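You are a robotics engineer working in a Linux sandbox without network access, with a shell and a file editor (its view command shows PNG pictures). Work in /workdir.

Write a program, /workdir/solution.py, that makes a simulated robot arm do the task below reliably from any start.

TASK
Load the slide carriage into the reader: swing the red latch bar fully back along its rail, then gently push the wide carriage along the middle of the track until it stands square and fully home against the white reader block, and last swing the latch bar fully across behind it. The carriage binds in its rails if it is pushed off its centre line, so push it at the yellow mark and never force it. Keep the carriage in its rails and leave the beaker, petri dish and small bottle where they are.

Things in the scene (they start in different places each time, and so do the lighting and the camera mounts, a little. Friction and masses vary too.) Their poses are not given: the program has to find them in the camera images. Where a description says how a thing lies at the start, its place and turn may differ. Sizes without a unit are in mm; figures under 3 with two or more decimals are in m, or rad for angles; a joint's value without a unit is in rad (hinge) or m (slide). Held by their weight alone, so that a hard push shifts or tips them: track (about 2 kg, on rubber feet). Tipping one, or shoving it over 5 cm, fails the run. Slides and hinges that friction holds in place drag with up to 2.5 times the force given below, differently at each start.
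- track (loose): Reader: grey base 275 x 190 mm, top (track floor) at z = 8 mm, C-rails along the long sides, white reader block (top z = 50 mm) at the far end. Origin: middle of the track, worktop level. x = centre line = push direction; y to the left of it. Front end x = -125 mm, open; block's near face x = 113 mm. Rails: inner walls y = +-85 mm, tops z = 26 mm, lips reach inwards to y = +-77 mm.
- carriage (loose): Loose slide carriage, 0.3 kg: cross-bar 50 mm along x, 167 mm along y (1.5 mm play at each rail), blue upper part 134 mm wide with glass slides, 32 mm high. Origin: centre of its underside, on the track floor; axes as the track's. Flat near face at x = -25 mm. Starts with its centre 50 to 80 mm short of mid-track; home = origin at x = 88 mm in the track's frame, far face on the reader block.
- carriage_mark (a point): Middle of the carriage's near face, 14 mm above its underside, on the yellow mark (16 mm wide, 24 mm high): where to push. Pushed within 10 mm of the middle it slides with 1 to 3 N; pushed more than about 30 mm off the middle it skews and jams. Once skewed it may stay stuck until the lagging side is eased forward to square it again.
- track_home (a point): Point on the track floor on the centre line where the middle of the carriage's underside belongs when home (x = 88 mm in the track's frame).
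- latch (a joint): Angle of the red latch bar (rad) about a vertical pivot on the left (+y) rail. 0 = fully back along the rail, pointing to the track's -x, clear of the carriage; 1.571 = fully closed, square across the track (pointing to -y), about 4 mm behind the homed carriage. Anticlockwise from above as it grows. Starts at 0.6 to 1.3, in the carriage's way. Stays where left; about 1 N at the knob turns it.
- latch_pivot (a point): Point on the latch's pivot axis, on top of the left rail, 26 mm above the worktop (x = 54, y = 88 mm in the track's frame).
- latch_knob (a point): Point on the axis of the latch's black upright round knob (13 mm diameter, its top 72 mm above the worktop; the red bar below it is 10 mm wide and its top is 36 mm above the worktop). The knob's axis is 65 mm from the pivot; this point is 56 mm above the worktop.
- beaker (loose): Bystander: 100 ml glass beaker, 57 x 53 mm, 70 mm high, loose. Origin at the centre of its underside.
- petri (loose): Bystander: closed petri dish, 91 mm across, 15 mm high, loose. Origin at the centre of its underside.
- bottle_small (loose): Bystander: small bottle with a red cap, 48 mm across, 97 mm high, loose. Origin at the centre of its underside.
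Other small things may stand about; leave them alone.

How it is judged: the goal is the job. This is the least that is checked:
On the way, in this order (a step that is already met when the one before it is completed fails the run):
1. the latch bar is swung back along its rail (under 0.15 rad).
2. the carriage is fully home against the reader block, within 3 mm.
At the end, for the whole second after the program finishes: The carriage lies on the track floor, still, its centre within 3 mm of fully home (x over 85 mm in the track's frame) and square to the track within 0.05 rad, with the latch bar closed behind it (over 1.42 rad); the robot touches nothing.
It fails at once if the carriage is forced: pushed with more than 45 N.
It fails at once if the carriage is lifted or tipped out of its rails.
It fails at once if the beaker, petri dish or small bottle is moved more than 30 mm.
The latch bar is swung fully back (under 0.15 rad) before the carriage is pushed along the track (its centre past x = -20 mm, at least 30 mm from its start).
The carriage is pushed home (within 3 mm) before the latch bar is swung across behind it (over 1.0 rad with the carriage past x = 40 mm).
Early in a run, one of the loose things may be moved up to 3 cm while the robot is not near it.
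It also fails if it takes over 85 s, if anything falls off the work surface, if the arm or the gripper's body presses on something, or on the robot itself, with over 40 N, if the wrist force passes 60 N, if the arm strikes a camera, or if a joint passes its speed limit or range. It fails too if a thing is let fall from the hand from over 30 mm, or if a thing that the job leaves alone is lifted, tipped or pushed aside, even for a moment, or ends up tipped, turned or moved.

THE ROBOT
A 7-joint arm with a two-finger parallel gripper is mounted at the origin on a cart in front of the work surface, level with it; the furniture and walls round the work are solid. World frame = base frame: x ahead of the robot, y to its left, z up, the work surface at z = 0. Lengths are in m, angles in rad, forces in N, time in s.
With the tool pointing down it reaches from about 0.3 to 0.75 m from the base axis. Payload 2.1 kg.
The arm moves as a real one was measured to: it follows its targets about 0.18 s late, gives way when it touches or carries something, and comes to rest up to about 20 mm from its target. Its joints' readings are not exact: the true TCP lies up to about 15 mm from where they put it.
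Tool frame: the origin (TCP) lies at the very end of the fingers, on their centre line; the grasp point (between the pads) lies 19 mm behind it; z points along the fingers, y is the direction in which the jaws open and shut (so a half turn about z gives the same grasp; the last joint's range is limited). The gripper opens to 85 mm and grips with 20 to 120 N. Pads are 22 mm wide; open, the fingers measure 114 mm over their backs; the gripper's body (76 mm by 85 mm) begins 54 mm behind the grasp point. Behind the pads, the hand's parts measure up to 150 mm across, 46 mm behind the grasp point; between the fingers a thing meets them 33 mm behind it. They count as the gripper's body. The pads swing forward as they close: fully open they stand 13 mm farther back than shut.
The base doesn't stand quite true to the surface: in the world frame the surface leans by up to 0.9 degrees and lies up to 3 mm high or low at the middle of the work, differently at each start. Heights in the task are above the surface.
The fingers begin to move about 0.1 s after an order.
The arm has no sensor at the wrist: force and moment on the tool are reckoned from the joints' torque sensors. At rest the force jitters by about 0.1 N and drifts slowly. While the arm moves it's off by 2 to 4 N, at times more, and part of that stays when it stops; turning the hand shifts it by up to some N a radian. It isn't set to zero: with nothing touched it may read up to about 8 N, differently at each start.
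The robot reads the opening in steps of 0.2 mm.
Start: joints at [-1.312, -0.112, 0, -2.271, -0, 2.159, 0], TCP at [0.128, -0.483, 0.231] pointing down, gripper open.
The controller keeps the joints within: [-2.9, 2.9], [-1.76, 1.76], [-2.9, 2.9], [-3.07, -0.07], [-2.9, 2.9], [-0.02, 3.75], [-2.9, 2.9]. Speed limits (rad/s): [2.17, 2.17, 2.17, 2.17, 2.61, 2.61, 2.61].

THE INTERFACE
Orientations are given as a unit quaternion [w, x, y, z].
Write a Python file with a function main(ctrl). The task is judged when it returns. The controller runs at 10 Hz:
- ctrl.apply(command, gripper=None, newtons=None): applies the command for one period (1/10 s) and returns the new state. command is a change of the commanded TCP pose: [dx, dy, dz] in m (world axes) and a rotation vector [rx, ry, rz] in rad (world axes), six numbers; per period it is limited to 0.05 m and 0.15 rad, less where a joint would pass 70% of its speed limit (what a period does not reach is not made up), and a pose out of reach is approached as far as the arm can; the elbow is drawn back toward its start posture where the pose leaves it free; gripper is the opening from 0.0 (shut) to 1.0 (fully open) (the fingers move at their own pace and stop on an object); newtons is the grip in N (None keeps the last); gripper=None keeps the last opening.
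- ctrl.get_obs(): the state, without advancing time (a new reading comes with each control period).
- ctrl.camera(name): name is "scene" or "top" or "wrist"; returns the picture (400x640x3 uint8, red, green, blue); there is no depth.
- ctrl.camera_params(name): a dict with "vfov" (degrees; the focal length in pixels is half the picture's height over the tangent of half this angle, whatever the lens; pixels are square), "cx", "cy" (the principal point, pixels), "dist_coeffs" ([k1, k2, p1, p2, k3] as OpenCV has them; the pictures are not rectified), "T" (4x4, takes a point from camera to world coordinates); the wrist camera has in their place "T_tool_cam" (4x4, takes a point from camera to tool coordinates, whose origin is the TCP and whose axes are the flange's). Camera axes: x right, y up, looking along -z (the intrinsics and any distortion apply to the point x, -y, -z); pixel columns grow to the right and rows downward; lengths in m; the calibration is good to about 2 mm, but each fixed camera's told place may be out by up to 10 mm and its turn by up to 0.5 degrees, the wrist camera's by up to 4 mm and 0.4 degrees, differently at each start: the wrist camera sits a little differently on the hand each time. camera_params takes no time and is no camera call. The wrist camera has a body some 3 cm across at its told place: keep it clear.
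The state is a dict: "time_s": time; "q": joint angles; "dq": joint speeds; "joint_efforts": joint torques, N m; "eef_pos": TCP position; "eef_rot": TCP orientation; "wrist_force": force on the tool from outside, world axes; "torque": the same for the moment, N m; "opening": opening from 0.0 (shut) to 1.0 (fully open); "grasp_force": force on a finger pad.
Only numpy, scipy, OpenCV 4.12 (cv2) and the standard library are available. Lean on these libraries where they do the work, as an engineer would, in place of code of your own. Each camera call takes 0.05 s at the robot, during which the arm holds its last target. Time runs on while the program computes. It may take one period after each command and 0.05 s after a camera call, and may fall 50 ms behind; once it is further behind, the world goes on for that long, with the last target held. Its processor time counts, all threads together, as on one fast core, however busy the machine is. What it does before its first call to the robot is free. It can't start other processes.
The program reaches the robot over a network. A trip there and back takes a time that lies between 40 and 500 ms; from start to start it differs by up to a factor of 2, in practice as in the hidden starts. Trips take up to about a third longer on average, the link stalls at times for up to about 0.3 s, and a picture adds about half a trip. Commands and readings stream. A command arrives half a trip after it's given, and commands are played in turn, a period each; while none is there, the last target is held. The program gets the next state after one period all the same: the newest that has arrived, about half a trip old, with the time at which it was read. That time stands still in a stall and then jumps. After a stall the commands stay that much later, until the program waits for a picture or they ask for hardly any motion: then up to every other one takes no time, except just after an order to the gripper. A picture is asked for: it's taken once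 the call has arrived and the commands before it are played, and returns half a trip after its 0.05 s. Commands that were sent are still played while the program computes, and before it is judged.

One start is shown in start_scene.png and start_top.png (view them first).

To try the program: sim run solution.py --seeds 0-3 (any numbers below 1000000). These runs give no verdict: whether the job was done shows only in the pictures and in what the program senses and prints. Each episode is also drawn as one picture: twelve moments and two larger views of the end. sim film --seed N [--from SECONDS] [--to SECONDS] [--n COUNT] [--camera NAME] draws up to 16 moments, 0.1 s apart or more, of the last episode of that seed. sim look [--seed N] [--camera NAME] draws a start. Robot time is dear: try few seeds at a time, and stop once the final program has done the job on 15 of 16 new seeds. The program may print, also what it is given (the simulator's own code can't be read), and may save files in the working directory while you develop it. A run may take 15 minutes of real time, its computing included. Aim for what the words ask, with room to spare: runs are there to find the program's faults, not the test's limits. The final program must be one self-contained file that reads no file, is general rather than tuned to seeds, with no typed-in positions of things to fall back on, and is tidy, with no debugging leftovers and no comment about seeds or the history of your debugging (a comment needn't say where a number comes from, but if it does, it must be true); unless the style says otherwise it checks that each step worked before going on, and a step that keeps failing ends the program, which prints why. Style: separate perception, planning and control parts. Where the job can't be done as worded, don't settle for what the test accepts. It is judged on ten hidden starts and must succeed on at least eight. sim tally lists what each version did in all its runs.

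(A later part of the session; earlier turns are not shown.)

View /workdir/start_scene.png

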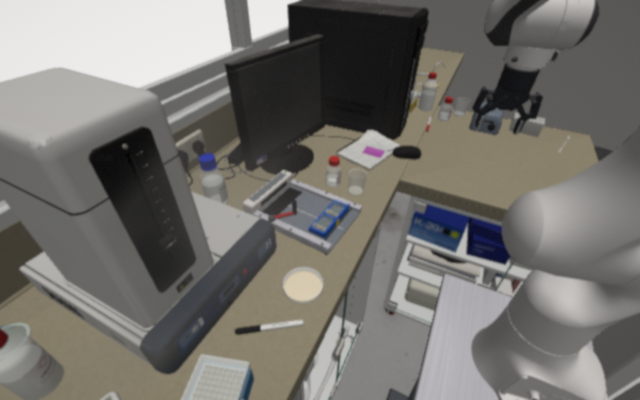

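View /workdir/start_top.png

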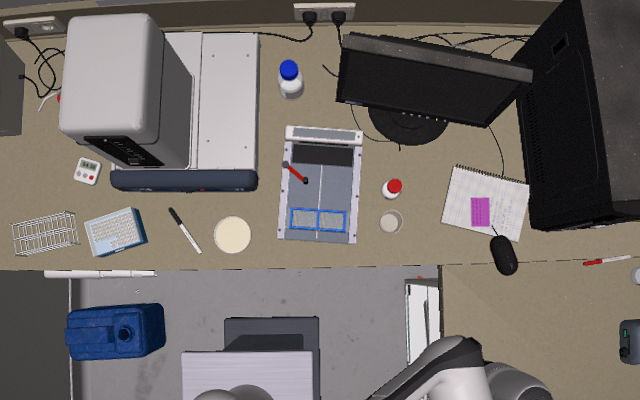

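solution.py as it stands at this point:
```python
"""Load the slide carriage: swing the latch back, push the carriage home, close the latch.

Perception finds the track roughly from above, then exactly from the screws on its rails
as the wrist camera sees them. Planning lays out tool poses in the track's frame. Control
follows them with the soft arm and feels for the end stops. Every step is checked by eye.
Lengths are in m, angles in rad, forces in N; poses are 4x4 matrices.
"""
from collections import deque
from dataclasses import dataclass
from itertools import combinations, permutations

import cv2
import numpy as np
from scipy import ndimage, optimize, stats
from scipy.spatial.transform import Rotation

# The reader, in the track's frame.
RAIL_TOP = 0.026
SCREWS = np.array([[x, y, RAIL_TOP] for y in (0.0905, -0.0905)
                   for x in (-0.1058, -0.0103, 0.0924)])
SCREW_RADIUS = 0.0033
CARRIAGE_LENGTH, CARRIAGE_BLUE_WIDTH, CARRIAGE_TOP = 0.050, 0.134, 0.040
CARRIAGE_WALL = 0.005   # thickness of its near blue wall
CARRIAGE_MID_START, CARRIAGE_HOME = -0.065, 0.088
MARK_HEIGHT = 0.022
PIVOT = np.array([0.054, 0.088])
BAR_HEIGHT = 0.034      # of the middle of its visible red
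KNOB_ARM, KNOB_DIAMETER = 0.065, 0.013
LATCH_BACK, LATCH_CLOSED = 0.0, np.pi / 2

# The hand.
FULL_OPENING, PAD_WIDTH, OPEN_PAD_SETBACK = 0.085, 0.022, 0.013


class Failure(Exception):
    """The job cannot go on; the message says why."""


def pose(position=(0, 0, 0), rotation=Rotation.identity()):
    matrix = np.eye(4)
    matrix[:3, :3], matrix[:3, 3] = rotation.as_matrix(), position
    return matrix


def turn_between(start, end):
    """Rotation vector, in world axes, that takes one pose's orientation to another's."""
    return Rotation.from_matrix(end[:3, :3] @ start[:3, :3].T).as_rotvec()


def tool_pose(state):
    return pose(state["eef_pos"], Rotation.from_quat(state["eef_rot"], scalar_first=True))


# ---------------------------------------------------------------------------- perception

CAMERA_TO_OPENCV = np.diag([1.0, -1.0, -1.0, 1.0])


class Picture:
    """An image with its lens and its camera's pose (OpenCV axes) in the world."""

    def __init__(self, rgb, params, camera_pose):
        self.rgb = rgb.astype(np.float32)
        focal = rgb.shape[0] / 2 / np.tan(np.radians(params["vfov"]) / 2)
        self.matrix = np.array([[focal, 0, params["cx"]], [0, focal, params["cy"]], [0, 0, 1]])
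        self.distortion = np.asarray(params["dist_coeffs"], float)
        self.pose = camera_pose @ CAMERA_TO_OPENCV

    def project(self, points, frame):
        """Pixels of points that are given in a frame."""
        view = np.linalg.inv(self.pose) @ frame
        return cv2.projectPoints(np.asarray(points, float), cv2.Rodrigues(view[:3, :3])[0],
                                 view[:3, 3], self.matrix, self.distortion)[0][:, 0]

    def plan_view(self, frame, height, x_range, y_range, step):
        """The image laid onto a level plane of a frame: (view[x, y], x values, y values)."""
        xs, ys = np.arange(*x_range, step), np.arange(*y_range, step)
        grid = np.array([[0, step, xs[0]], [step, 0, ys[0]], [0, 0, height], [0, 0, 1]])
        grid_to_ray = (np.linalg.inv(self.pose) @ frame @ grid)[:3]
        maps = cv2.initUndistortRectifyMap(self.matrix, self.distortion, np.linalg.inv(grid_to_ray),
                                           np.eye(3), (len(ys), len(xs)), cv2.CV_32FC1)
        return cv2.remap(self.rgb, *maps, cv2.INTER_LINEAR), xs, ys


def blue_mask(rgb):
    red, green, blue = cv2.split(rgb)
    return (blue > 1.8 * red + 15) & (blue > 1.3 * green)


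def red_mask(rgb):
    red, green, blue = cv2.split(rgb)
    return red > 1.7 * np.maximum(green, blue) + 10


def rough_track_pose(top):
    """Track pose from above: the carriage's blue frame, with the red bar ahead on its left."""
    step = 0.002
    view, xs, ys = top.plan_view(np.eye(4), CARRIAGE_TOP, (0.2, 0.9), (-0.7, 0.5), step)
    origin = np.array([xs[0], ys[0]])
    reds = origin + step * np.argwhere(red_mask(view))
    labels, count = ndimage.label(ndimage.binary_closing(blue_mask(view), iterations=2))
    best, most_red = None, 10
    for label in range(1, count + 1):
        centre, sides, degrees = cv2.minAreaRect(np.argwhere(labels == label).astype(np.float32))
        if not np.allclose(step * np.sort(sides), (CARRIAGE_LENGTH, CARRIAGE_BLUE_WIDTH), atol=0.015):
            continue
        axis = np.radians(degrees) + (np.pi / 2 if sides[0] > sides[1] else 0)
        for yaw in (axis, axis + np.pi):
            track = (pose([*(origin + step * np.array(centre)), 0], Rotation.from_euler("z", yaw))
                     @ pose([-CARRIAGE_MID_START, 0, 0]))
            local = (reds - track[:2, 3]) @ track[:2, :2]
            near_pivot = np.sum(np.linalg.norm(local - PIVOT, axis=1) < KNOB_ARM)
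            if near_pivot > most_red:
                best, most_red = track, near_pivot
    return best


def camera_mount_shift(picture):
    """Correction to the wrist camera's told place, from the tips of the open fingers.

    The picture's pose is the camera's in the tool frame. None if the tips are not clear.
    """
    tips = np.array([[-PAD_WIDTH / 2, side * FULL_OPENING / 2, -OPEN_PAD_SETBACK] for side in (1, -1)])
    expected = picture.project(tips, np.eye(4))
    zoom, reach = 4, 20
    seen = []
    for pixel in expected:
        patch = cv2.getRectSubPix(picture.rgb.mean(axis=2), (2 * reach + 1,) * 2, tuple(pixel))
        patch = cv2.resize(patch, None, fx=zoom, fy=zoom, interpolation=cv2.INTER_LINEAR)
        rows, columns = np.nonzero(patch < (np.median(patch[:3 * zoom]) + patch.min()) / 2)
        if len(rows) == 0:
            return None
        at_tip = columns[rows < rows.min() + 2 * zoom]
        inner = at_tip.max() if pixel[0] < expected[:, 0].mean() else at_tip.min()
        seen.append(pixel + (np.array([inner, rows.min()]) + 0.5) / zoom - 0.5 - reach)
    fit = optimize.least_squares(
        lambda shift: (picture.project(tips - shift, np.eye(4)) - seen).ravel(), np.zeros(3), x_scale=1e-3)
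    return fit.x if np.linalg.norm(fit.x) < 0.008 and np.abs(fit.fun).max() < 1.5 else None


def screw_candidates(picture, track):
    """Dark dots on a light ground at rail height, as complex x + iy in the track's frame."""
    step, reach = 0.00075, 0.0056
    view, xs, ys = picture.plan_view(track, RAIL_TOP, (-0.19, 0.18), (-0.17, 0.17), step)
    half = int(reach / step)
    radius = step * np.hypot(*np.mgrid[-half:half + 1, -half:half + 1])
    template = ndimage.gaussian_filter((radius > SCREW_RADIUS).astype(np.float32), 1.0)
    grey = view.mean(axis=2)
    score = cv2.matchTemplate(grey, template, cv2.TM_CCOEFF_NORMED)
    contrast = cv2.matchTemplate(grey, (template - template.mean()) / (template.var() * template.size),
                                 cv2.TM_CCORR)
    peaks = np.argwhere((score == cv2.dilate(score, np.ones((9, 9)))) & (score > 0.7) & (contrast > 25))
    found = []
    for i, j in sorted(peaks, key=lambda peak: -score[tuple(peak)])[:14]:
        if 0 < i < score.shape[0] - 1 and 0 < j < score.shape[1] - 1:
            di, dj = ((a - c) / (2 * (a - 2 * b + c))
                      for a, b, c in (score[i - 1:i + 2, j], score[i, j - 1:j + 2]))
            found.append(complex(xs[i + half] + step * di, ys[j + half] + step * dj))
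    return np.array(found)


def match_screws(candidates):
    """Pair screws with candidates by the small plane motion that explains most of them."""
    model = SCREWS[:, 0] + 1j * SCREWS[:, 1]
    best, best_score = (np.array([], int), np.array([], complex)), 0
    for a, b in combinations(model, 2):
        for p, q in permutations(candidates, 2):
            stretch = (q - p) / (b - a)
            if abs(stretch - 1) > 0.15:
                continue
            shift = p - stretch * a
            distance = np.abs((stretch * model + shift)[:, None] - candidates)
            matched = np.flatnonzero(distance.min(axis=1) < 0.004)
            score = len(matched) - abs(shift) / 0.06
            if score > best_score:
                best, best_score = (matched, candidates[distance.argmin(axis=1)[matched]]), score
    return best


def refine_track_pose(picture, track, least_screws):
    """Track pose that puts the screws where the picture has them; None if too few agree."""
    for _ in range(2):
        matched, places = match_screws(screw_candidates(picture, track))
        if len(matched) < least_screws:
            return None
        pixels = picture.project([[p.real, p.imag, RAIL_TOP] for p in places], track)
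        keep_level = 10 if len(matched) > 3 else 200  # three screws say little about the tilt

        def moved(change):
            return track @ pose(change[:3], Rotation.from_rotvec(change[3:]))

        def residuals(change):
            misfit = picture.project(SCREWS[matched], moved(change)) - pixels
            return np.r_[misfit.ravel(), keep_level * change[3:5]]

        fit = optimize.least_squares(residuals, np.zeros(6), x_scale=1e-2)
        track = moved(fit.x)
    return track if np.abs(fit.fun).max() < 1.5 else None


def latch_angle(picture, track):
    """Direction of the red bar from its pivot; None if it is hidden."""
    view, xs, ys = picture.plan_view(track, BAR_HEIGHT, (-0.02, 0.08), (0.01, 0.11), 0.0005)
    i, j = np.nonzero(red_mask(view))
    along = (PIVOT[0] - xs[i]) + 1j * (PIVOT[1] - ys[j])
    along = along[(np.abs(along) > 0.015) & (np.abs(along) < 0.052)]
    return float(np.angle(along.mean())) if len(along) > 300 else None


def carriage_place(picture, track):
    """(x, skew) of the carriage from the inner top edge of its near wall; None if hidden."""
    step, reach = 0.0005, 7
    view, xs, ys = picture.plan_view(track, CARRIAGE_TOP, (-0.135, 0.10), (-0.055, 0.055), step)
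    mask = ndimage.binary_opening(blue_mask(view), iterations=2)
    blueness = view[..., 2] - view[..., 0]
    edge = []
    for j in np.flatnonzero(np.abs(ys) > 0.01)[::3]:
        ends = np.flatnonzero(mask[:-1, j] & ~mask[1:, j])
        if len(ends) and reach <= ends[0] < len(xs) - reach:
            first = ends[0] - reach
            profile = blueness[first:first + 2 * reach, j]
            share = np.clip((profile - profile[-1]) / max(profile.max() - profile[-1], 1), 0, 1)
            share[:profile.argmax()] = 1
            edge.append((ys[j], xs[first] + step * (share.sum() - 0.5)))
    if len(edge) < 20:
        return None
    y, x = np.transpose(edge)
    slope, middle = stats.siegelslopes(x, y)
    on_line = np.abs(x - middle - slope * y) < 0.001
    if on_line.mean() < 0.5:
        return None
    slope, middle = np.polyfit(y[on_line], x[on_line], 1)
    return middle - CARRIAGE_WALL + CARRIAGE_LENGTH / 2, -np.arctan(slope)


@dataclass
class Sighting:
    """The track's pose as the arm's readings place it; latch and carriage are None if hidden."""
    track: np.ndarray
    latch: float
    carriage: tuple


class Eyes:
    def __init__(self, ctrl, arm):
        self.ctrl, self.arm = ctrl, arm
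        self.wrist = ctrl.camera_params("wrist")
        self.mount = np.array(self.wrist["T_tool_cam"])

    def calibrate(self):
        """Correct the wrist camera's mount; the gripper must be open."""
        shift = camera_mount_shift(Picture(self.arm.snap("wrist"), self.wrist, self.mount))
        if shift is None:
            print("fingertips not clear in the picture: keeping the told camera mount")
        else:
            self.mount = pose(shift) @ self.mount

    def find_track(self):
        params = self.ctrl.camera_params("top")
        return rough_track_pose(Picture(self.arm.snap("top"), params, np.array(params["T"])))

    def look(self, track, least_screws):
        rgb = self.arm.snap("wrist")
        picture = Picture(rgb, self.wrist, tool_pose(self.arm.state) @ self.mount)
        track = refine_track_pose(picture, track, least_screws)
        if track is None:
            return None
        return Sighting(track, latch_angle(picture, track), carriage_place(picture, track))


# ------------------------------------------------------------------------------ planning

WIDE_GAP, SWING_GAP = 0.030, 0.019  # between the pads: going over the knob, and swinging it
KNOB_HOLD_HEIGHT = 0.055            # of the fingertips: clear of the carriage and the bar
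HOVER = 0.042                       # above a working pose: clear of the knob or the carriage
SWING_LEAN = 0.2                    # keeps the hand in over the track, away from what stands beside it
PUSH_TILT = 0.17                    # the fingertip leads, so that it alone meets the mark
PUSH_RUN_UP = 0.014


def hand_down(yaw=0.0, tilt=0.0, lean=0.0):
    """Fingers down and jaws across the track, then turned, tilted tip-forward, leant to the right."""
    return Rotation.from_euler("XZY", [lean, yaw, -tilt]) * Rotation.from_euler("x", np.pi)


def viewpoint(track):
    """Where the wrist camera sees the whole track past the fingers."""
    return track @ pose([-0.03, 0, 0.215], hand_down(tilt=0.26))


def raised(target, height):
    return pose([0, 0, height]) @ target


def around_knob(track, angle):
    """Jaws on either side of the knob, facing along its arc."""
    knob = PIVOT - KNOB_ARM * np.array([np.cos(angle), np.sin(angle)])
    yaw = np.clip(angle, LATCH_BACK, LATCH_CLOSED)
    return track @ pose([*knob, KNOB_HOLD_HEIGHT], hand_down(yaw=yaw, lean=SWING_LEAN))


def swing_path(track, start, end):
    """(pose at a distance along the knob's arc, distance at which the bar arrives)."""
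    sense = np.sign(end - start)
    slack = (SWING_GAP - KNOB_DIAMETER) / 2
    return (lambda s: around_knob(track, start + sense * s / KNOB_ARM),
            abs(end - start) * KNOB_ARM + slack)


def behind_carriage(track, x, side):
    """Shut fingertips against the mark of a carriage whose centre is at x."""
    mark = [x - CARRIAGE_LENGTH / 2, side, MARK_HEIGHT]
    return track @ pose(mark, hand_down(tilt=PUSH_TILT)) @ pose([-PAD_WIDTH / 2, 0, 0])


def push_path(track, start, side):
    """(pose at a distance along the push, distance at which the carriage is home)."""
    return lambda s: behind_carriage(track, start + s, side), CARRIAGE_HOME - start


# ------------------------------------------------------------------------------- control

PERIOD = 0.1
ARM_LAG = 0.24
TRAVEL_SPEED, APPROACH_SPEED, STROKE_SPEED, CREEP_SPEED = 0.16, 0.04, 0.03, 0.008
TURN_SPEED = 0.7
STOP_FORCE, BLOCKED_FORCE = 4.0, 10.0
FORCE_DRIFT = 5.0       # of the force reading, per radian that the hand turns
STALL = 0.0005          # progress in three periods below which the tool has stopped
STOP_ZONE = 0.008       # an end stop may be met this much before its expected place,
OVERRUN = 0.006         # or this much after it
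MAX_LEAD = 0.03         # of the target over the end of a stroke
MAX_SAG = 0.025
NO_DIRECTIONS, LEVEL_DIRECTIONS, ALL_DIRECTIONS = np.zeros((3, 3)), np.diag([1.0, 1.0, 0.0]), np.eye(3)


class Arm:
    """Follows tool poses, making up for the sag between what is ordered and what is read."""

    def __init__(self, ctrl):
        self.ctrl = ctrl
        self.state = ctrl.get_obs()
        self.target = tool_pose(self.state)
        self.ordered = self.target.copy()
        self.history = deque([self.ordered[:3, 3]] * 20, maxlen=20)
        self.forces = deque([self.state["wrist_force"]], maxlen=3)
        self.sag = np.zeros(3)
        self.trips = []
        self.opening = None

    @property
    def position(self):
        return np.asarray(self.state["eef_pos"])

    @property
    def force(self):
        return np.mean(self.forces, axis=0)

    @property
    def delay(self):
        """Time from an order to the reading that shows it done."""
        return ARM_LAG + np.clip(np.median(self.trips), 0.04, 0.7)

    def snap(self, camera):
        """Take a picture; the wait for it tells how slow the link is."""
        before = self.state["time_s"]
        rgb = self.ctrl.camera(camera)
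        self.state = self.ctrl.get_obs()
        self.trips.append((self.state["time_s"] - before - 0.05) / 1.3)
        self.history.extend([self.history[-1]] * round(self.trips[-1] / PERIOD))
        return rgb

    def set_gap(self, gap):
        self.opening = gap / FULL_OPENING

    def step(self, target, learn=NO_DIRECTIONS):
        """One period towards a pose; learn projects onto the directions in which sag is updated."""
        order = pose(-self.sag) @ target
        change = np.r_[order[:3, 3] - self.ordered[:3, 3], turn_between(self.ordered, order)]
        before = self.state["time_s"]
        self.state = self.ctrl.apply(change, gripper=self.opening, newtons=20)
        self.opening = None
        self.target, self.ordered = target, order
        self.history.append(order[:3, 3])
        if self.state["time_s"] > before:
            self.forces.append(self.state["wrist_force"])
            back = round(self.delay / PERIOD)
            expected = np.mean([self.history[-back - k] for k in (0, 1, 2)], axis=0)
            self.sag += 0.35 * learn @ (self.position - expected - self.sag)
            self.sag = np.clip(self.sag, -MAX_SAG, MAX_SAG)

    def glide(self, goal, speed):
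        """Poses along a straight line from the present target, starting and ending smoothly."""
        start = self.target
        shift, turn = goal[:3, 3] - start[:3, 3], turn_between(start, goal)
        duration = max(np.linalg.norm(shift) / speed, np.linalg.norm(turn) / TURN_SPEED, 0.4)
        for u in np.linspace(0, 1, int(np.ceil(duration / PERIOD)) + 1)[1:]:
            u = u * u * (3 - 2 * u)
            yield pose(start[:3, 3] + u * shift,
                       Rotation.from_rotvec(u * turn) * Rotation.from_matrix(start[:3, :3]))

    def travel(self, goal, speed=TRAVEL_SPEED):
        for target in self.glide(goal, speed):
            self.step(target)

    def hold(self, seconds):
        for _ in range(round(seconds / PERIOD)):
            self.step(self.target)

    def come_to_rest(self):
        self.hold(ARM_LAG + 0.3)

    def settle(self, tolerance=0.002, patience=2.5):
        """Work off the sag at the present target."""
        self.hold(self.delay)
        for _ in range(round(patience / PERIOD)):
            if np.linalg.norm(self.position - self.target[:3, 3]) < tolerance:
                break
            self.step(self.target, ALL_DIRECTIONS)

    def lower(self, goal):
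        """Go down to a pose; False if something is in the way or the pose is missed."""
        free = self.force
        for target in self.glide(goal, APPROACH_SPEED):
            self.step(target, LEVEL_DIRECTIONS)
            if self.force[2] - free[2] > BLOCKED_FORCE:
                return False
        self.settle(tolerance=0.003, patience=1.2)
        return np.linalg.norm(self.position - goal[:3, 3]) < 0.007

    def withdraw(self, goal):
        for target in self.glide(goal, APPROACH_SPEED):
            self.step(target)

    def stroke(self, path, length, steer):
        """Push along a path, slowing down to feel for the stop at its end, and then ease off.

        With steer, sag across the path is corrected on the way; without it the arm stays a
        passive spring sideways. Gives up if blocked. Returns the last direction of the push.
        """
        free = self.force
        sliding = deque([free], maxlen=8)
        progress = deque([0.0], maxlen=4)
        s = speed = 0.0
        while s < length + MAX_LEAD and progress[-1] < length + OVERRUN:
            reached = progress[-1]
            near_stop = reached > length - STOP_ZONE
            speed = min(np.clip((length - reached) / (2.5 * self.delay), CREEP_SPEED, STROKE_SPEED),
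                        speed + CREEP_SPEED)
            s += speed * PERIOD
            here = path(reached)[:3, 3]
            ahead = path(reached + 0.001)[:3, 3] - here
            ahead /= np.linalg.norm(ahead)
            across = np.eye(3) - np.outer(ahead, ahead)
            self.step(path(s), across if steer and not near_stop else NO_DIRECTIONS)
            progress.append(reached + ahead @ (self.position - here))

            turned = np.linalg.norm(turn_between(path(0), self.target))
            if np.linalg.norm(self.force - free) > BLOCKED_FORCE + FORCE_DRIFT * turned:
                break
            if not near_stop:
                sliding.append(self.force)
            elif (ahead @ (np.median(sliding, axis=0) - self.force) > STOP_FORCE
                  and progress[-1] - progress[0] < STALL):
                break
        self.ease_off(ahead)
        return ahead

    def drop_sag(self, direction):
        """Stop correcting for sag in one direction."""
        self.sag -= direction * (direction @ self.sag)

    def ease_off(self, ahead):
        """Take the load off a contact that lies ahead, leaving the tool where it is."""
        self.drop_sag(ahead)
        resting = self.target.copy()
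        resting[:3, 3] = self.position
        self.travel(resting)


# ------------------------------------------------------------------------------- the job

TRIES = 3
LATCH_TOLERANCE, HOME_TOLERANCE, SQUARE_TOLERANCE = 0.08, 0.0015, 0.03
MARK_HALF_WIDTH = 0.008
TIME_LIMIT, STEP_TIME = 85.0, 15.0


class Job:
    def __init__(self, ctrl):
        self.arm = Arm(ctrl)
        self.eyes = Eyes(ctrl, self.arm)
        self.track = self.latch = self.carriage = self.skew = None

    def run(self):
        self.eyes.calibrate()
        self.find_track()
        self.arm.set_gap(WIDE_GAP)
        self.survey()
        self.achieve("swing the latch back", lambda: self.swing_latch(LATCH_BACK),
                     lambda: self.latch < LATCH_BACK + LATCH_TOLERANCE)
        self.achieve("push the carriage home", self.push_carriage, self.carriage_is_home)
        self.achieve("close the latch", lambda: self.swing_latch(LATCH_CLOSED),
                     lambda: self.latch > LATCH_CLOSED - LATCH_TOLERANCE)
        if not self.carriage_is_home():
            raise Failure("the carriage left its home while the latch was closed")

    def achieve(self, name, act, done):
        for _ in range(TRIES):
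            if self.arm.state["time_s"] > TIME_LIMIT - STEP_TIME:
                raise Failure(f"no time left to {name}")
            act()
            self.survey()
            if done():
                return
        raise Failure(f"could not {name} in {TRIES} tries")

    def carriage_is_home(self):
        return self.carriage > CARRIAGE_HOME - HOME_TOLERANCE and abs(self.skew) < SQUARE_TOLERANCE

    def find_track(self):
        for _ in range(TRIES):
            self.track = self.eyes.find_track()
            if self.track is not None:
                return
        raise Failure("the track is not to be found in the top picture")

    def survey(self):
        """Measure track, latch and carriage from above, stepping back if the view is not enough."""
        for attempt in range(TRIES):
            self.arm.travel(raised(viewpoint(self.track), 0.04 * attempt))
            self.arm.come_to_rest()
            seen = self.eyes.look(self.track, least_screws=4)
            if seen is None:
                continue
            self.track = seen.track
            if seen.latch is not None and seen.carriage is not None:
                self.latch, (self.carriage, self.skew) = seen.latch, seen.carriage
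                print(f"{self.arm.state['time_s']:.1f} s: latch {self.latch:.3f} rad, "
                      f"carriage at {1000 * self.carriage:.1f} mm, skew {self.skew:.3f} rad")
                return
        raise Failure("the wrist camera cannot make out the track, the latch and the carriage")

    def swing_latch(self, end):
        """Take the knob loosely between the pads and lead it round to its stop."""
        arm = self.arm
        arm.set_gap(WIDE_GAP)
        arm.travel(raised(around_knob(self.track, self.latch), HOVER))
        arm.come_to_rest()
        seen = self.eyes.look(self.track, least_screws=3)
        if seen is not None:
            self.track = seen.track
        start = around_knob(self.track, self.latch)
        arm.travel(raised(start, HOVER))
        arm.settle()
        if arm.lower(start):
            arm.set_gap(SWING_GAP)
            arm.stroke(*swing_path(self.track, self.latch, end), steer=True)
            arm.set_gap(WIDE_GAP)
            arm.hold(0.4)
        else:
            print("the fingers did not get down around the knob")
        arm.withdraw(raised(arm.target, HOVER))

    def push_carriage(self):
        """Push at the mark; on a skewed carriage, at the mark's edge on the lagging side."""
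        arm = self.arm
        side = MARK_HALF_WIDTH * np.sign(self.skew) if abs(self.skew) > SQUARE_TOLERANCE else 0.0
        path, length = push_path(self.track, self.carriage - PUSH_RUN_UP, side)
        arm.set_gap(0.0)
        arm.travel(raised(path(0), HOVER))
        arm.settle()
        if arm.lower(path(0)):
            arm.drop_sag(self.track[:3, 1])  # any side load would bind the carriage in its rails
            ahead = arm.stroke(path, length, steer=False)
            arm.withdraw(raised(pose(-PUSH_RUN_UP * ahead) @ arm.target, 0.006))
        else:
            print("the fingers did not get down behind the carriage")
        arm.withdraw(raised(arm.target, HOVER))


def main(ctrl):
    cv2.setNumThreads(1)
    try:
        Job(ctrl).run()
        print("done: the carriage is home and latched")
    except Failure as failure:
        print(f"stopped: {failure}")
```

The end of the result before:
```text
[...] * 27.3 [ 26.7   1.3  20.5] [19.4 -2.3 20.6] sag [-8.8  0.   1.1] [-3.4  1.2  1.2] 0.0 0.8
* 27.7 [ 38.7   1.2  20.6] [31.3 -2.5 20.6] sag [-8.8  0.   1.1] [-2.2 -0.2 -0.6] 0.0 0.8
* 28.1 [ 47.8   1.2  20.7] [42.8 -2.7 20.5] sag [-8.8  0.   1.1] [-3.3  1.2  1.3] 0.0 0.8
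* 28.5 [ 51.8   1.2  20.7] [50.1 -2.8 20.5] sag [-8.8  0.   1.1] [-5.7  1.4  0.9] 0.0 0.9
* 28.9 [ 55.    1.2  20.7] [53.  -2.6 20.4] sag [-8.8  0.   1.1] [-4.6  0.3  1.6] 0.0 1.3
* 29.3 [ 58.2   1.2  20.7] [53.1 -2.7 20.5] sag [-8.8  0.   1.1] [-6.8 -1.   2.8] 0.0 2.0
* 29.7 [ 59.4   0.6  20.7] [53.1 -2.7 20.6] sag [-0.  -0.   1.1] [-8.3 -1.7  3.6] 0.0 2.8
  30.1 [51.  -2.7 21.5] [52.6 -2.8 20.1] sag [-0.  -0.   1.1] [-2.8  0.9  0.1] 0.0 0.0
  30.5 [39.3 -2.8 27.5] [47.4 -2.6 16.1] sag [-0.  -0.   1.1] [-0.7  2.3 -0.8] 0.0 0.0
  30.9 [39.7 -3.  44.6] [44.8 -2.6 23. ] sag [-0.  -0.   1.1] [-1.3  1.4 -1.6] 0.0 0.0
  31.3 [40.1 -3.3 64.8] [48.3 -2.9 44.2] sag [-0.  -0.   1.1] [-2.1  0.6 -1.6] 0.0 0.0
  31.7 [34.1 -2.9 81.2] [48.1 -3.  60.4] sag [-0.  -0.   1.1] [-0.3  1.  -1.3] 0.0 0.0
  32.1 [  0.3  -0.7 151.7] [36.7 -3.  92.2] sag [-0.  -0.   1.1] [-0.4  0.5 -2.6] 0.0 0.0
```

```bash
cd /workdir; python3 - <<'E'
s=open('solution.py').read()
def rep(a,b):
    global s
    assert s.count(a)==1,a
    s=s.replace(a,b)
rep("= 4.0, 10.0","= 3.0, 10.0")
rep("arm.withdraw(raised(pose(-PUSH_RUN_UP * ahead) @ arm.target, 0.006))","arm.withdraw(backed_off(arm.target, ahead))")
rep('''def push_path(''','''def backed_off(target, ahead):
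    """Away from the carriage's face, so that lifting the fingers cannot lift it too."""
    return raised(pose(-0.02 * ahead) @ target, 0.014)


def push_path(''')
rep("    latch: float\n    carriage: tuple\n","    latch: \"float | None\"\n    carriage: \"tuple | None\"\n")
rep('''    """The track's pose as the arm's readings place it; latch and carriage are None if hidden."""''','''    """The track's pose as the arm's readings place it, the latch angle, the carriage's place."""''')
open('solution.py','w').write(s)
E
sed -n '195,520p' solution.py; sim run solution.py --seeds 100-103
```

```text

        fit = optimize.least_squares(residuals, np.zeros(6), x_scale=1e-2)
        track = moved(fit.x)
    return track if np.abs(fit.fun).max() < 1.5 else None


def latch_angle(picture, track):
    """Direction of the red bar from its pivot; None if it is hidden."""
    view, xs, ys = picture.plan_view(track, BAR_HEIGHT, (-0.02, 0.08), (0.01, 0.11), 0.0005)
    i, j = np.nonzero(red_mask(view))
    along = (PIVOT[0] - xs[i]) + 1j * (PIVOT[1] - ys[j])
    along = along[(np.abs(along) > 0.015) & (np.abs(along) < 0.052)]
    return float(np.angle(along.mean())) if len(along) > 300 else None


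def carriage_place(picture, track):
    """(x, skew) of the carriage from the inner top edge of its near wall; None if hidden."""
    step, reach = 0.0005, 7
    view, xs, ys = picture.plan_view(track, CARRIAGE_TOP, (-0.135, 0.10), (-0.055, 0.055), step)
    mask = ndimage.binary_opening(blue_mask(view), iterations=2)
    blueness = view[..., 2] - view[..., 0]
    edge = []
    for j in np.flatnonzero(np.abs(ys) > 0.01)[::3]:
        ends = np.flatnonzero(mask[:-1, j] & ~mask[1:, j])
        if len(ends) and reach <= ends[0] < len(xs) - reach:
            first = ends[0] - reach
            profile = blueness[first:first + 2 * reach, j]
            share = np.clip((profile - profile[-1]) / max(profile.max() - profile[-1], 1), 0, 1)
            share[:profile.argmax()] = 1
            edge.append((ys[j], xs[first] + step * (share.sum() - 0.5)))
    if len(edge) < 20:
        return None
    y, x = np.transpose(edge)
    slope, middle = stats.siegelslopes(x, y)
    on_line = np.abs(x - middle - slope * y) < 0.001
    if on_line.mean() < 0.5:
        return None
    slope, middle = np.polyfit(y[on_line], x[on_line], 1)
    return middle - CARRIAGE_WALL + CARRIAGE_LENGTH / 2, -np.arctan(slope)


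@dataclass
class Sighting:
    """The track's pose as the arm's readings place it, the latch angle, the carriage's place."""
    track: np.ndarray
    latch: "float | None"
    carriage: "tuple | None"


class Eyes:
    def __init__(self, ctrl, arm):
        self.ctrl, self.arm = ctrl, arm
        self.wrist = ctrl.camera_params("wrist")
        self.mount = np.array(self.wrist["T_tool_cam"])

    def calibrate(self):
        """Correct the wrist camera's mount; the gripper must be open."""
        shift = camera_mount_shift(Picture(self.arm.snap("wrist"), self.wrist, self.mount))
        if shift is None:
            print("fingertips not clear in the picture: keeping the told camera mount")
        else:
            self.mount = pose(shift) @ self.mount

    def find_track(self):
        params = self.ctrl.camera_params("top")
        return rough_track_pose(Picture(self.arm.snap("top"), params, np.array(params["T"])))

    def look(self, track, least_screws):
        rgb = self.arm.snap("wrist")
        picture = Picture(rgb, self.wrist, tool_pose(self.arm.state) @ self.mount)
        track = refine_track_pose(picture, track, least_screws)
        if track is None:
            return None
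        return Sighting(track, latch_angle(picture, track), carriage_place(picture, track))


# ------------------------------------------------------------------------------ planning

WIDE_GAP, SWING_GAP = 0.030, 0.019  # between the pads: going over the knob, and swinging it
KNOB_HOLD_HEIGHT = 0.055            # of the fingertips: clear of the carriage and the bar
HOVER = 0.042                       # above a working pose: clear of the knob or the carriage
SWING_LEAN = 0.2                    # keeps the hand in over the track, away from what stands beside it
PUSH_TILT = 0.17                    # the fingertip leads, so that it alone meets the mark
PUSH_RUN_UP = 0.014


def hand_down(yaw=0.0, tilt=0.0, lean=0.0):
    """Fingers down and jaws across the track, then turned, tilted tip-forward, leant to the right."""
    return Rotation.from_euler("XZY", [lean, yaw, -tilt]) * Rotation.from_euler("x", np.pi)


def viewpoint(track):
    """Where the wrist camera sees the whole track past the fingers."""
    return track @ pose([-0.03, 0, 0.215], hand_down(tilt=0.26))


def raised(target, height):
    return pose([0, 0, height]) @ target


def around_knob(track, angle):
    """Jaws on either side of the knob, facing along its arc."""
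    knob = PIVOT - KNOB_ARM * np.array([np.cos(angle), np.sin(angle)])
    yaw = np.clip(angle, LATCH_BACK, LATCH_CLOSED)
    return track @ pose([*knob, KNOB_HOLD_HEIGHT], hand_down(yaw=yaw, lean=SWING_LEAN))


def swing_path(track, start, end):
    """(pose at a distance along the knob's arc, distance at which the bar arrives)."""
    sense = np.sign(end - start)
    slack = (SWING_GAP - KNOB_DIAMETER) / 2
    return (lambda s: around_knob(track, start + sense * s / KNOB_ARM),
            abs(end - start) * KNOB_ARM + slack)


def behind_carriage(track, x, side):
    """Shut fingertips against the mark of a carriage whose centre is at x."""
    mark = [x - CARRIAGE_LENGTH / 2, side, MARK_HEIGHT]
    return track @ pose(mark, hand_down(tilt=PUSH_TILT)) @ pose([-PAD_WIDTH / 2, 0, 0])


def backed_off(target, ahead):
    """Away from the carriage's face, so that lifting the fingers cannot lift it too."""
    return raised(pose(-0.02 * ahead) @ target, 0.014)


def push_path(track, start, side):
    """(pose at a distance along the push, distance at which the carriage is home)."""
    return lambda s: behind_carriage(track, start + s, side), CARRIAGE_HOME - start


# ------------------------------------------------------------------------------- control

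PERIOD = 0.1
ARM_LAG = 0.24
TRAVEL_SPEED, APPROACH_SPEED, STROKE_SPEED, CREEP_SPEED = 0.16, 0.04, 0.03, 0.008
TURN_SPEED = 0.7
STOP_FORCE, BLOCKED_FORCE = 3.0, 10.0
FORCE_DRIFT = 5.0       # of the force reading, per radian that the hand turns
STALL = 0.0005          # progress in three periods below which the tool has stopped
STOP_ZONE = 0.008       # an end stop may be met this much before its expected place,
OVERRUN = 0.006         # or this much after it
MAX_LEAD = 0.03         # of the target over the end of a stroke
MAX_SAG = 0.025
NO_DIRECTIONS, LEVEL_DIRECTIONS, ALL_DIRECTIONS = np.zeros((3, 3)), np.diag([1.0, 1.0, 0.0]), np.eye(3)


class Arm:
    """Follows tool poses, making up for the sag between what is ordered and what is read."""

    def __init__(self, ctrl):
        self.ctrl = ctrl
        self.state = ctrl.get_obs()
        self.target = tool_pose(self.state)
        self.ordered = self.target.copy()
        self.history = deque([self.ordered[:3, 3]] * 20, maxlen=20)
        self.forces = deque([self.state["wrist_force"]], maxlen=3)
        self.sag = np.zeros(3)
        self.trips = []
        self.opening = None

    @property
    def position(self):
        return np.asarray(self.state["eef_pos"])

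    @property
    def force(self):
        return np.mean(self.forces, axis=0)

    @property
    def delay(self):
        """Time from an order to the reading that shows it done."""
        return ARM_LAG + np.clip(np.median(self.trips), 0.04, 0.7)

    def snap(self, camera):
        """Take a picture; the wait for it tells how slow the link is."""
        before = self.state["time_s"]
        rgb = self.ctrl.camera(camera)
        self.state = self.ctrl.get_obs()
        self.trips.append((self.state["time_s"] - before - 0.05) / 1.3)
        self.history.extend([self.history[-1]] * round(self.trips[-1] / PERIOD))
        return rgb

    def set_gap(self, gap):
        self.opening = gap / FULL_OPENING

    def step(self, target, learn=NO_DIRECTIONS):
        """One period towards a pose; learn projects onto the directions in which sag is updated."""
        order = pose(-self.sag) @ target
        change = np.r_[order[:3, 3] - self.ordered[:3, 3], turn_between(self.ordered, order)]
        before = self.state["time_s"]
        self.state = self.ctrl.apply(change, gripper=self.opening, newtons=20)
        self.opening = None
        self.target, self.ordered = target, order
        self.history.append(order[:3, 3])
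        if self.state["time_s"] > before:
            self.forces.append(self.state["wrist_force"])
            back = round(self.delay / PERIOD)
            expected = np.mean([self.history[-back - k] for k in (0, 1, 2)], axis=0)
            self.sag += 0.35 * learn @ (self.position - expected - self.sag)
            self.sag = np.clip(self.sag, -MAX_SAG, MAX_SAG)

    def glide(self, goal, speed):
        """Poses along a straight line from the present target, starting and ending smoothly."""
        start = self.target
        shift, turn = goal[:3, 3] - start[:3, 3], turn_between(start, goal)
        duration = max(np.linalg.norm(shift) / speed, np.linalg.norm(turn) / TURN_SPEED, 0.4)
        for u in np.linspace(0, 1, int(np.ceil(duration / PERIOD)) + 1)[1:]:
            u = u * u * (3 - 2 * u)
            yield pose(start[:3, 3] + u * shift,
                       Rotation.from_rotvec(u * turn) * Rotation.from_matrix(start[:3, :3]))

    def travel(self, goal, speed=TRAVEL_SPEED):
        for target in self.glide(goal, speed):
            self.step(target)

    def hold(self, seconds):
        for _ in range(round(seconds / PERIOD)):
            self.step(self.target)

    def come_to_rest(self):
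        self.hold(ARM_LAG + 0.3)

    def settle(self, tolerance=0.002, patience=2.5):
        """Work off the sag at the present target."""
        self.hold(self.delay)
        for _ in range(round(patience / PERIOD)):
            if np.linalg.norm(self.position - self.target[:3, 3]) < tolerance:
                break
            self.step(self.target, ALL_DIRECTIONS)

    def lower(self, goal):
        """Go down to a pose; False if something is in the way or the pose is missed."""
        free = self.force
        for target in self.glide(goal, APPROACH_SPEED):
            self.step(target, LEVEL_DIRECTIONS)
            if self.force[2] - free[2] > BLOCKED_FORCE:
                return False
        self.settle(tolerance=0.003, patience=1.2)
        return np.linalg.norm(self.position - goal[:3, 3]) < 0.007

    def withdraw(self, goal):
        for target in self.glide(goal, APPROACH_SPEED):
            self.step(target)

    def stroke(self, path, length, steer):
        """Push along a path, slowing down to feel for the stop at its end, and then ease off.

        With steer, sag across the path is corrected on the way; without it the arm stays a
        passive spring sideways. Gives up if blocked. Returns the last direction of the push.
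        """
        free = self.force
        sliding = deque([free], maxlen=8)
        progress = deque([0.0], maxlen=4)
        s = speed = 0.0
        while s < length + MAX_LEAD and progress[-1] < length + OVERRUN:
            reached = progress[-1]
            near_stop = reached > length - STOP_ZONE
            speed = min(np.clip((length - reached) / (2.5 * self.delay), CREEP_SPEED, STROKE_SPEED),
                        speed + CREEP_SPEED)
            s += speed * PERIOD
            here = path(reached)[:3, 3]
            ahead = path(reached + 0.001)[:3, 3] - here
            ahead /= np.linalg.norm(ahead)
            across = np.eye(3) - np.outer(ahead, ahead)
            self.step(path(s), across if steer and not near_stop else NO_DIRECTIONS)
            progress.append(reached + ahead @ (self.position - here))

            turned = np.linalg.norm(turn_between(path(0), self.target))
            if np.linalg.norm(self.force - free) > BLOCKED_FORCE + FORCE_DRIFT * turned:
                break
            if not near_stop:
                sliding.append(self.force)
            elif (ahead @ (np.median(sliding, axis=0) - self.force) > STOP_FORCE
                  and progress[-1] - progress[0] < STALL):
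                break
        self.ease_off(ahead)
        return ahead

    def drop_sag(self, direction):
        """Stop correcting for sag in one direction."""
        self.sag -= direction * (direction @ self.sag)

    def ease_off(self, ahead):
        """Take the load off a contact that lies ahead, leaving the tool where it is."""
        self.drop_sag(ahead)
        resting = self.target.copy()
        resting[:3, 3] = self.position
        self.travel(resting)


# ------------------------------------------------------------------------------- the job

TRIES = 3
LATCH_TOLERANCE, HOME_TOLERANCE, SQUARE_TOLERANCE = 0.08, 0.0015, 0.03
MARK_HALF_WIDTH = 0.008
TIME_LIMIT, STEP_TIME = 85.0, 15.0


class Job:
    def __init__(self, ctrl):
        self.arm = Arm(ctrl)
        self.eyes = Eyes(ctrl, self.arm)
        self.track = self.latch = self.carriage = self.skew = None

    def run(self):
        self.eyes.calibrate()
        self.find_track()
        self.arm.set_gap(WIDE_GAP)
        self.survey()
        self.achieve("swing the latch back", lambda: self.swing_latch(LATCH_BACK),
                     lambda: self.latch < LATCH_BACK + LATCH_TOLERANCE)
        self.achieve("push the carriage home", self.push_carriage, self.carriage_is_home)
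        self.achieve("close the latch", lambda: self.swing_latch(LATCH_CLOSED),
                     lambda: self.latch > LATCH_CLOSED - LATCH_TOLERANCE)
        if not self.carriage_is_home():
            raise Failure("the carriage left its home while the latch was closed")

    def achieve(self, name, act, done):
        for _ in range(TRIES):
            if self.arm.state["time_s"] > TIME_LIMIT - STEP_TIME:
                raise Failure(f"no time left to {name}")
            act()
            self.survey()
            if done():
                return
seed 100: ran (51.57 s, 0.28 s of it while the program computed)
  peaks (forces smoothed over 0.04 s; joint_speed as a share of its limit): {'wrist_N': 9.55, 'joint_speed': 0.46}
  printed:
    4.1 s: latch 1.196 rad, carriage at -51.4 mm, skew -0.001 rad
    18.2 s: latch -0.014 rad, carriage at -51.4 mm, skew -0.001 rad
    33.7 s: latch -0.016 rad, carriage at 88.2 mm, skew 0.001 rad
    50.2 s: latch 1.569 rad, carriage at 88.1 mm, skew 0.001 rad
    done: the carriage is home and latched
seed 101: ran (51.57 s, 0.1 s of it while the program computed)
  peaks (forces smoothed over 0.04 s; joint_speed as a share of its limit): {'wrist_N': 8.52, 'joint_speed': 0.38}
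  printed:
    3.9 s: latch 1.180 rad, carriage at -71.9 mm, skew -0.000 rad
    18.1 s: latch -0.013 rad, carriage at -71.9 mm, skew -0.000 rad
    34.4 s: latch -0.014 rad, carriage at 88.2 mm, skew -0.002 rad
    50.2 s: latch 1.560 rad, carriage at 88.1 mm, skew -0.001 rad
    done: the carriage is home and latched
seed 102: ran (50.99 s, 0.39 s of it while the program computed)
  peaks (forces smoothed over 0.04 s; joint_speed as a share of its limit): {'wrist_N': 8.57, 'joint_speed': 0.44}
  printed:
    4.1 s: latch 1.106 rad, carriage at -60.3 mm, skew -0.001 rad
    18.0 s: latch -0.018 rad, carriage at -60.2 mm, skew -0.001 rad
    33.5 s: latch -0.018 rad, carriage at 88.0 mm, skew -0.001 rad
    49.7 s: latch 1.555 rad, carriage at 87.9 mm, skew -0.000 rad
    done: the carriage is home and latched
seed 103: ran (50.98 s, 0.42 s of it while the program computed)
  peaks (forces smoothed over 0.04 s; joint_speed as a share of its limit): {'wrist_N': 7.06, 'joint_speed': 0.37}
  printed:
    4.1 s: latch 0.726 rad, carriage at -54.9 mm, skew -0.001 rad
    17.6 s: latch -0.013 rad, carriage at -54.9 mm, skew -0.001 rad
    33.7 s: latch -0.015 rad, carriage at 88.2 mm, skew -0.002 rad
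    49.6 s: latch 1.567 rad, carriage at 88.1 mm, skew 0.000 rad
    done: the carriage is home and latched
seed 100 drawn, picture: /workdir/pics/film_16_100.png
seed 101 drawn, picture: /workdir/pics/film_16_101.png
seed 102 drawn, picture: /workdir/pics/film_16_102.png
seed 103 drawn, picture: /workdir/pics/film_16_103.png
4 run
```

```bash
cd /workdir; sim run solution.py --seeds 104-109 | grep -v drawn; sim run solution.py --seeds 110-115 | grep -v drawn; sim tally; ls pics | grep -E '_1[01][0-9]\.png'
```

```text
seed 104: ran (51.41 s, 0.34 s of it while the program computed)
  peaks (forces smoothed over 0.04 s; joint_speed as a share of its limit): {'wrist_N': 6.89, 'joint_speed': 0.44}
  printed:
    4.0 s: latch 1.279 rad, carriage at -69.7 mm, skew -0.001 rad
    18.5 s: latch -0.015 rad, carriage at -69.6 mm, skew -0.001 rad
    34.3 s: latch -0.007 rad, carriage at 88.0 mm, skew -0.001 rad
    50.1 s: latch 1.563 rad, carriage at 88.0 mm, skew -0.002 rad
    done: the carriage is home and latched
seed 105: ran (51.2 s, 0.25 s of it while the program computed)
  peaks (forces smoothed over 0.04 s; joint_speed as a share of its limit): {'wrist_N': 9.58, 'joint_speed': 0.42}
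  printed:
    4.2 s: latch 0.825 rad, carriage at -68.8 mm, skew -0.001 rad
    17.1 s: latch -0.015 rad, carriage at -68.7 mm, skew -0.001 rad
    33.7 s: latch -0.015 rad, carriage at 88.2 mm, skew -0.004 rad
    49.8 s: latch 1.557 rad, carriage at 88.0 mm, skew -0.002 rad
    done: the carriage is home and latched
seed 106: ran (53.58 s, 0.43 s of it while the program computed)
  peaks (forces smoothed over 0.04 s; joint_speed as a share of its limit): {'wrist_N': 8.23, 'joint_speed': 0.35}
  printed:
    4.2 s: latch 0.747 rad, carriage at -75.2 mm, skew -0.000 rad
    18.2 s: latch -0.011 rad, carriage at -75.2 mm, skew 0.000 rad
    35.3 s: latch -0.013 rad, carriage at 87.5 mm, skew -0.000 rad
    52.2 s: latch 1.542 rad, carriage at 87.6 mm, skew 0.002 rad
    done: the carriage is home and latched
seed 107: ran (50.88 s, 0.32 s of it while the program computed)
  peaks (forces smoothed over 0.04 s; joint_speed as a share of its limit): {'wrist_N': 7.62, 'joint_speed': 0.38}
  printed:
    3.9 s: latch 1.089 rad, carriage at -66.2 mm, skew -0.001 rad
    17.9 s: latch -0.013 rad, carriage at -66.1 mm, skew -0.000 rad
    33.6 s: latch -0.015 rad, carriage at 88.0 mm, skew -0.003 rad
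    49.5 s: latch 1.556 rad, carriage at 87.9 mm, skew 0.001 rad
    done: the carriage is home and latched
seed 108: ran (50.04 s, 0.24 s of it while the program computed)
  peaks (forces smoothed over 0.04 s; joint_speed as a share of its limit): {'wrist_N': 8.22, 'joint_speed': 0.4}
  printed:
    3.6 s: latch 0.836 rad, carriage at -73.7 mm, skew 0.000 rad
    16.7 s: latch -0.014 rad, carriage at -73.7 mm, skew -0.002 rad
    32.8 s: latch -0.016 rad, carriage at 88.0 mm, skew 0.001 rad
    48.7 s: latch 1.563 rad, carriage at 88.0 mm, skew 0.000 rad
    done: the carriage is home and latched
seed 109: ran (49.98 s, 0.19 s of it while the program computed)
  peaks (forces smoothed over 0.04 s; joint_speed as a share of its limit): {'wrist_N': 7.79, 'joint_speed': 0.43}
  printed:
    3.9 s: latch 1.207 rad, carriage at -62.9 mm, skew 0.000 rad
    17.9 s: latch -0.015 rad, carriage at -62.8 mm, skew -0.000 rad
    33.4 s: latch -0.014 rad, carriage at 88.0 mm, skew 0.001 rad
    48.6 s: latch 1.551 rad, carriage at 87.8 mm, skew 0.001 rad
    done: the carriage is home and latched
6 run
seed 110: ran (50.53 s, 0.42 s of it while the program computed)
  peaks (forces smoothed over 0.04 s; joint_speed as a share of its limit): {'wrist_N': 9.15, 'joint_speed': 0.39}
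  printed:
    3.8 s: latch 0.838 rad, carriage at -73.8 mm, skew -0.000 rad
    16.9 s: latch -0.022 rad, carriage at -73.8 mm, skew 0.000 rad
    33.1 s: latch -0.021 rad, carriage at 87.8 mm, skew 0.001 rad
    49.2 s: latch 1.549 rad, carriage at 87.8 mm, skew -0.000 rad
    done: the carriage is home and latched
seed 111: ran (52.14 s, 0.53 s of it while the program computed)
  peaks (forces smoothed over 0.04 s; joint_speed as a share of its limit): {'wrist_N': 7.8, 'joint_speed': 0.38}
  printed:
    4.0 s: latch 1.214 rad, carriage at -58.1 mm, skew -0.000 rad
    18.9 s: latch -0.011 rad, carriage at -58.1 mm, skew -0.000 rad
    34.7 s: latch -0.010 rad, carriage at 87.3 mm, skew 0.002 rad
    50.7 s: latch 1.528 rad, carriage at 87.4 mm, skew -0.001 rad
    done: the carriage is home and latched
seed 112: ran (50.66 s, 0.43 s of it while the program computed)
  peaks (forces smoothed over 0.04 s; joint_speed as a share of its limit): {'wrist_N': 8.11, 'joint_speed': 0.47}
  printed:
    3.8 s: latch 0.708 rad, carriage at -78.8 mm, skew -0.000 rad
    16.7 s: latch -0.010 rad, carriage at -78.7 mm, skew -0.000 rad
    33.3 s: latch -0.012 rad, carriage at 87.6 mm, skew -0.001 rad
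    49.3 s: latch 1.540 rad, carriage at 87.6 mm, skew -0.001 rad
    done: the carriage is home and latched
seed 113: ran (52.48 s, 0.38 s of it while the program computed)
  peaks (forces smoothed over 0.04 s; joint_speed as a share of its limit): {'wrist_N': 7.65, 'joint_speed': 0.38}
  printed:
    4.1 s: latch 0.721 rad, carriage at -67.1 mm, skew -0.001 rad
    17.5 s: latch -0.011 rad, carriage at -67.0 mm, skew -0.001 rad
    34.3 s: latch -0.013 rad, carriage at 87.9 mm, skew -0.003 rad
    51.1 s: latch 1.554 rad, carriage at 88.0 mm, skew 0.002 rad
    done: the carriage is home and latched
seed 114: ran (49.78 s, 0.05 s of it while the program computed)
  peaks (forces smoothed over 0.04 s; joint_speed as a share of its limit): {'wrist_N': 7.89, 'joint_speed': 0.38}
  printed:
    3.9 s: latch 0.732 rad, carriage at -62.5 mm, skew -0.001 rad
    16.6 s: latch -0.012 rad, carriage at -62.4 mm, skew -0.001 rad
    32.7 s: latch -0.013 rad, carriage at 88.1 mm, skew -0.003 rad
    48.5 s: latch 1.549 rad, carriage at 88.0 mm, skew 0.002 rad
    done: the carriage is home and latched
seed 115: ran (52.39 s, 0.12 s of it while the program computed)
  peaks (forces smoothed over 0.04 s; joint_speed as a share of its limit): {'wrist_N': 7.94, 'joint_speed': 0.37}
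  printed:
    3.7 s: latch 1.205 rad, carriage at -80.8 mm, skew -0.001 rad
    18.6 s: latch -0.016 rad, carriage at -80.8 mm, skew -0.002 rad
    35.1 s: latch -0.016 rad, carriage at 88.2 mm, skew 0.000 rad
    51.0 s: latch 1.556 rad, carriage at 88.2 mm, skew -0.000 rad
    done: the carriage is home and latched
6 run
version 1, p0.py: 1 runs, on seeds 1; peak wrist force 0 N, highest fall 0 mm, largest shift of a thing to be left alone 0 mm
version 2, p1.py: 1 runs, on seeds 1; peak wrist force 0 N, highest fall 0 mm, largest shift of a thing to be left alone 0 mm
version 3, dev.py: 1 runs, on seeds 1; peak wrist force 7 N, highest fall 0 mm, largest shift of a thing to be left alone 0 mm
version 4, dev.py: 4 runs, on seeds 1-4; peak wrist force 8 N, highest fall 0 mm, largest shift of a thing to be left alone 0 mm
version 5, dev.py: 1 runs, on seeds 35; peak wrist force 17 N, highest fall 0 mm, largest shift of a thing to be left alone 0 mm
version 6, dev.py: 1 runs, on seeds 16; peak wrist force 20 N, highest fall 0 mm, largest shift of a thing to be left alone 0 mm
version 7, dev.py: 3 runs, on seeds 11,16,35; peak wrist force 11 N, highest fall 0 mm, largest shift of a thing to be left alone 0 mm
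version 8, solution.py as it stands: 16 runs, on seeds 100-115; peak wrist force 10 N, highest fall 0 mm, largest shift of a thing to be left alone 0 mm
film_16_100.png
film_16_101.png
film_16_102.png
film_16_103.png
film_22_104.png
film_22_105.png
film_22_106.png
film_22_107.png
film_22_108.png
film_22_109.png
film_28_110.png
film_28_111.png
film_28_112.png
film_28_113.png
film_28_114.png
film_28_115.png
```

```bash
cd /workdir; python3 -c "
import cv2,glob,numpy as np
fs=sorted(glob.glob('pics/film_*_1[01][0-9].png'),key=lambda f:f[-7:])
im=[cv2.imread(f)[675+130:675+330,130:480] for f in fs]
cv2.imwrite('m.png',np.vstack([np.hstack(im[i:i+4]) for i in range(0,16,4)]))"; rm -f dev.py fault.py tail.py p0.py p1.py s1.py s2.py t1.py t2.py t3.py lib0.py show.py trace.py o.txt; rm -rf d __pycache__; ls
```

View /workdir/m.png

```text
m.png
pics
solution.py
start_scene.png
start_top.png
```

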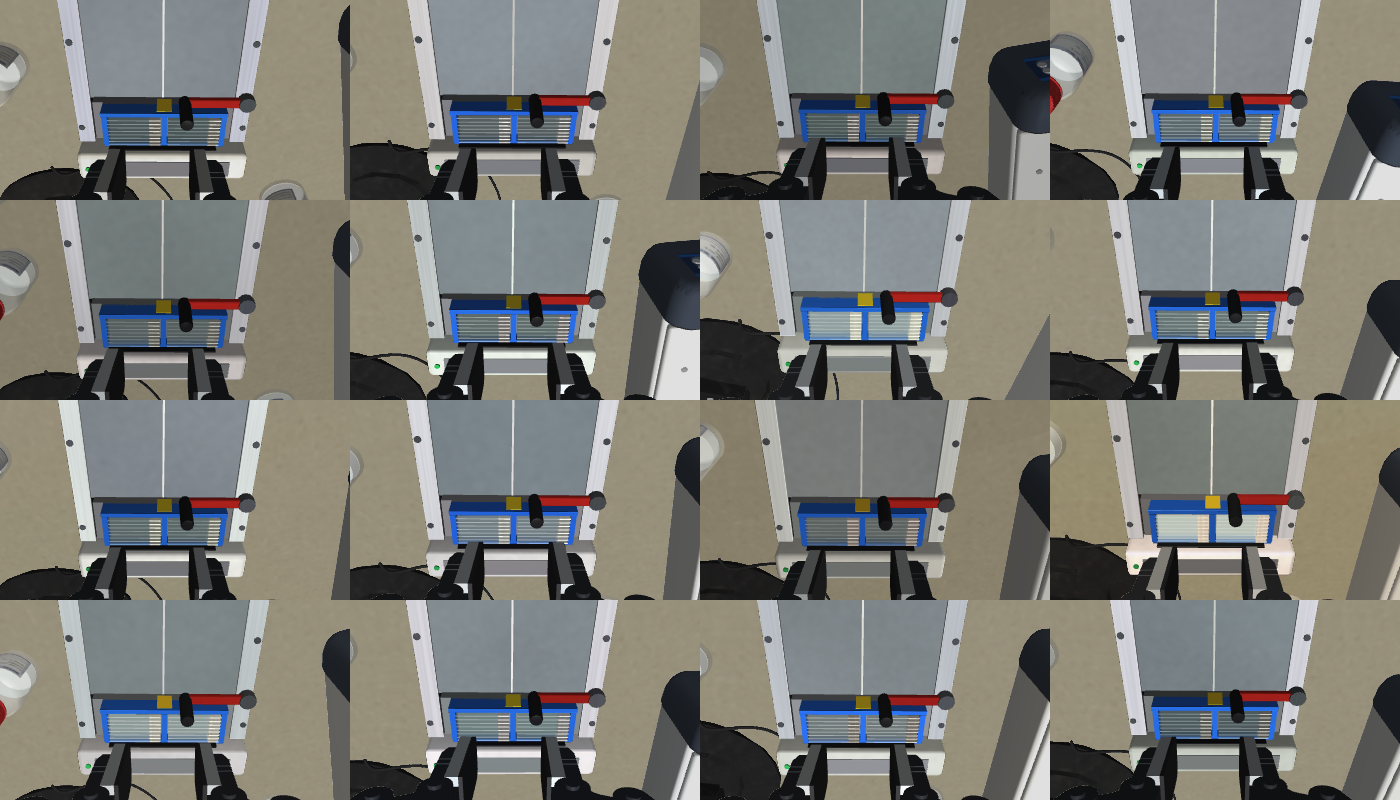

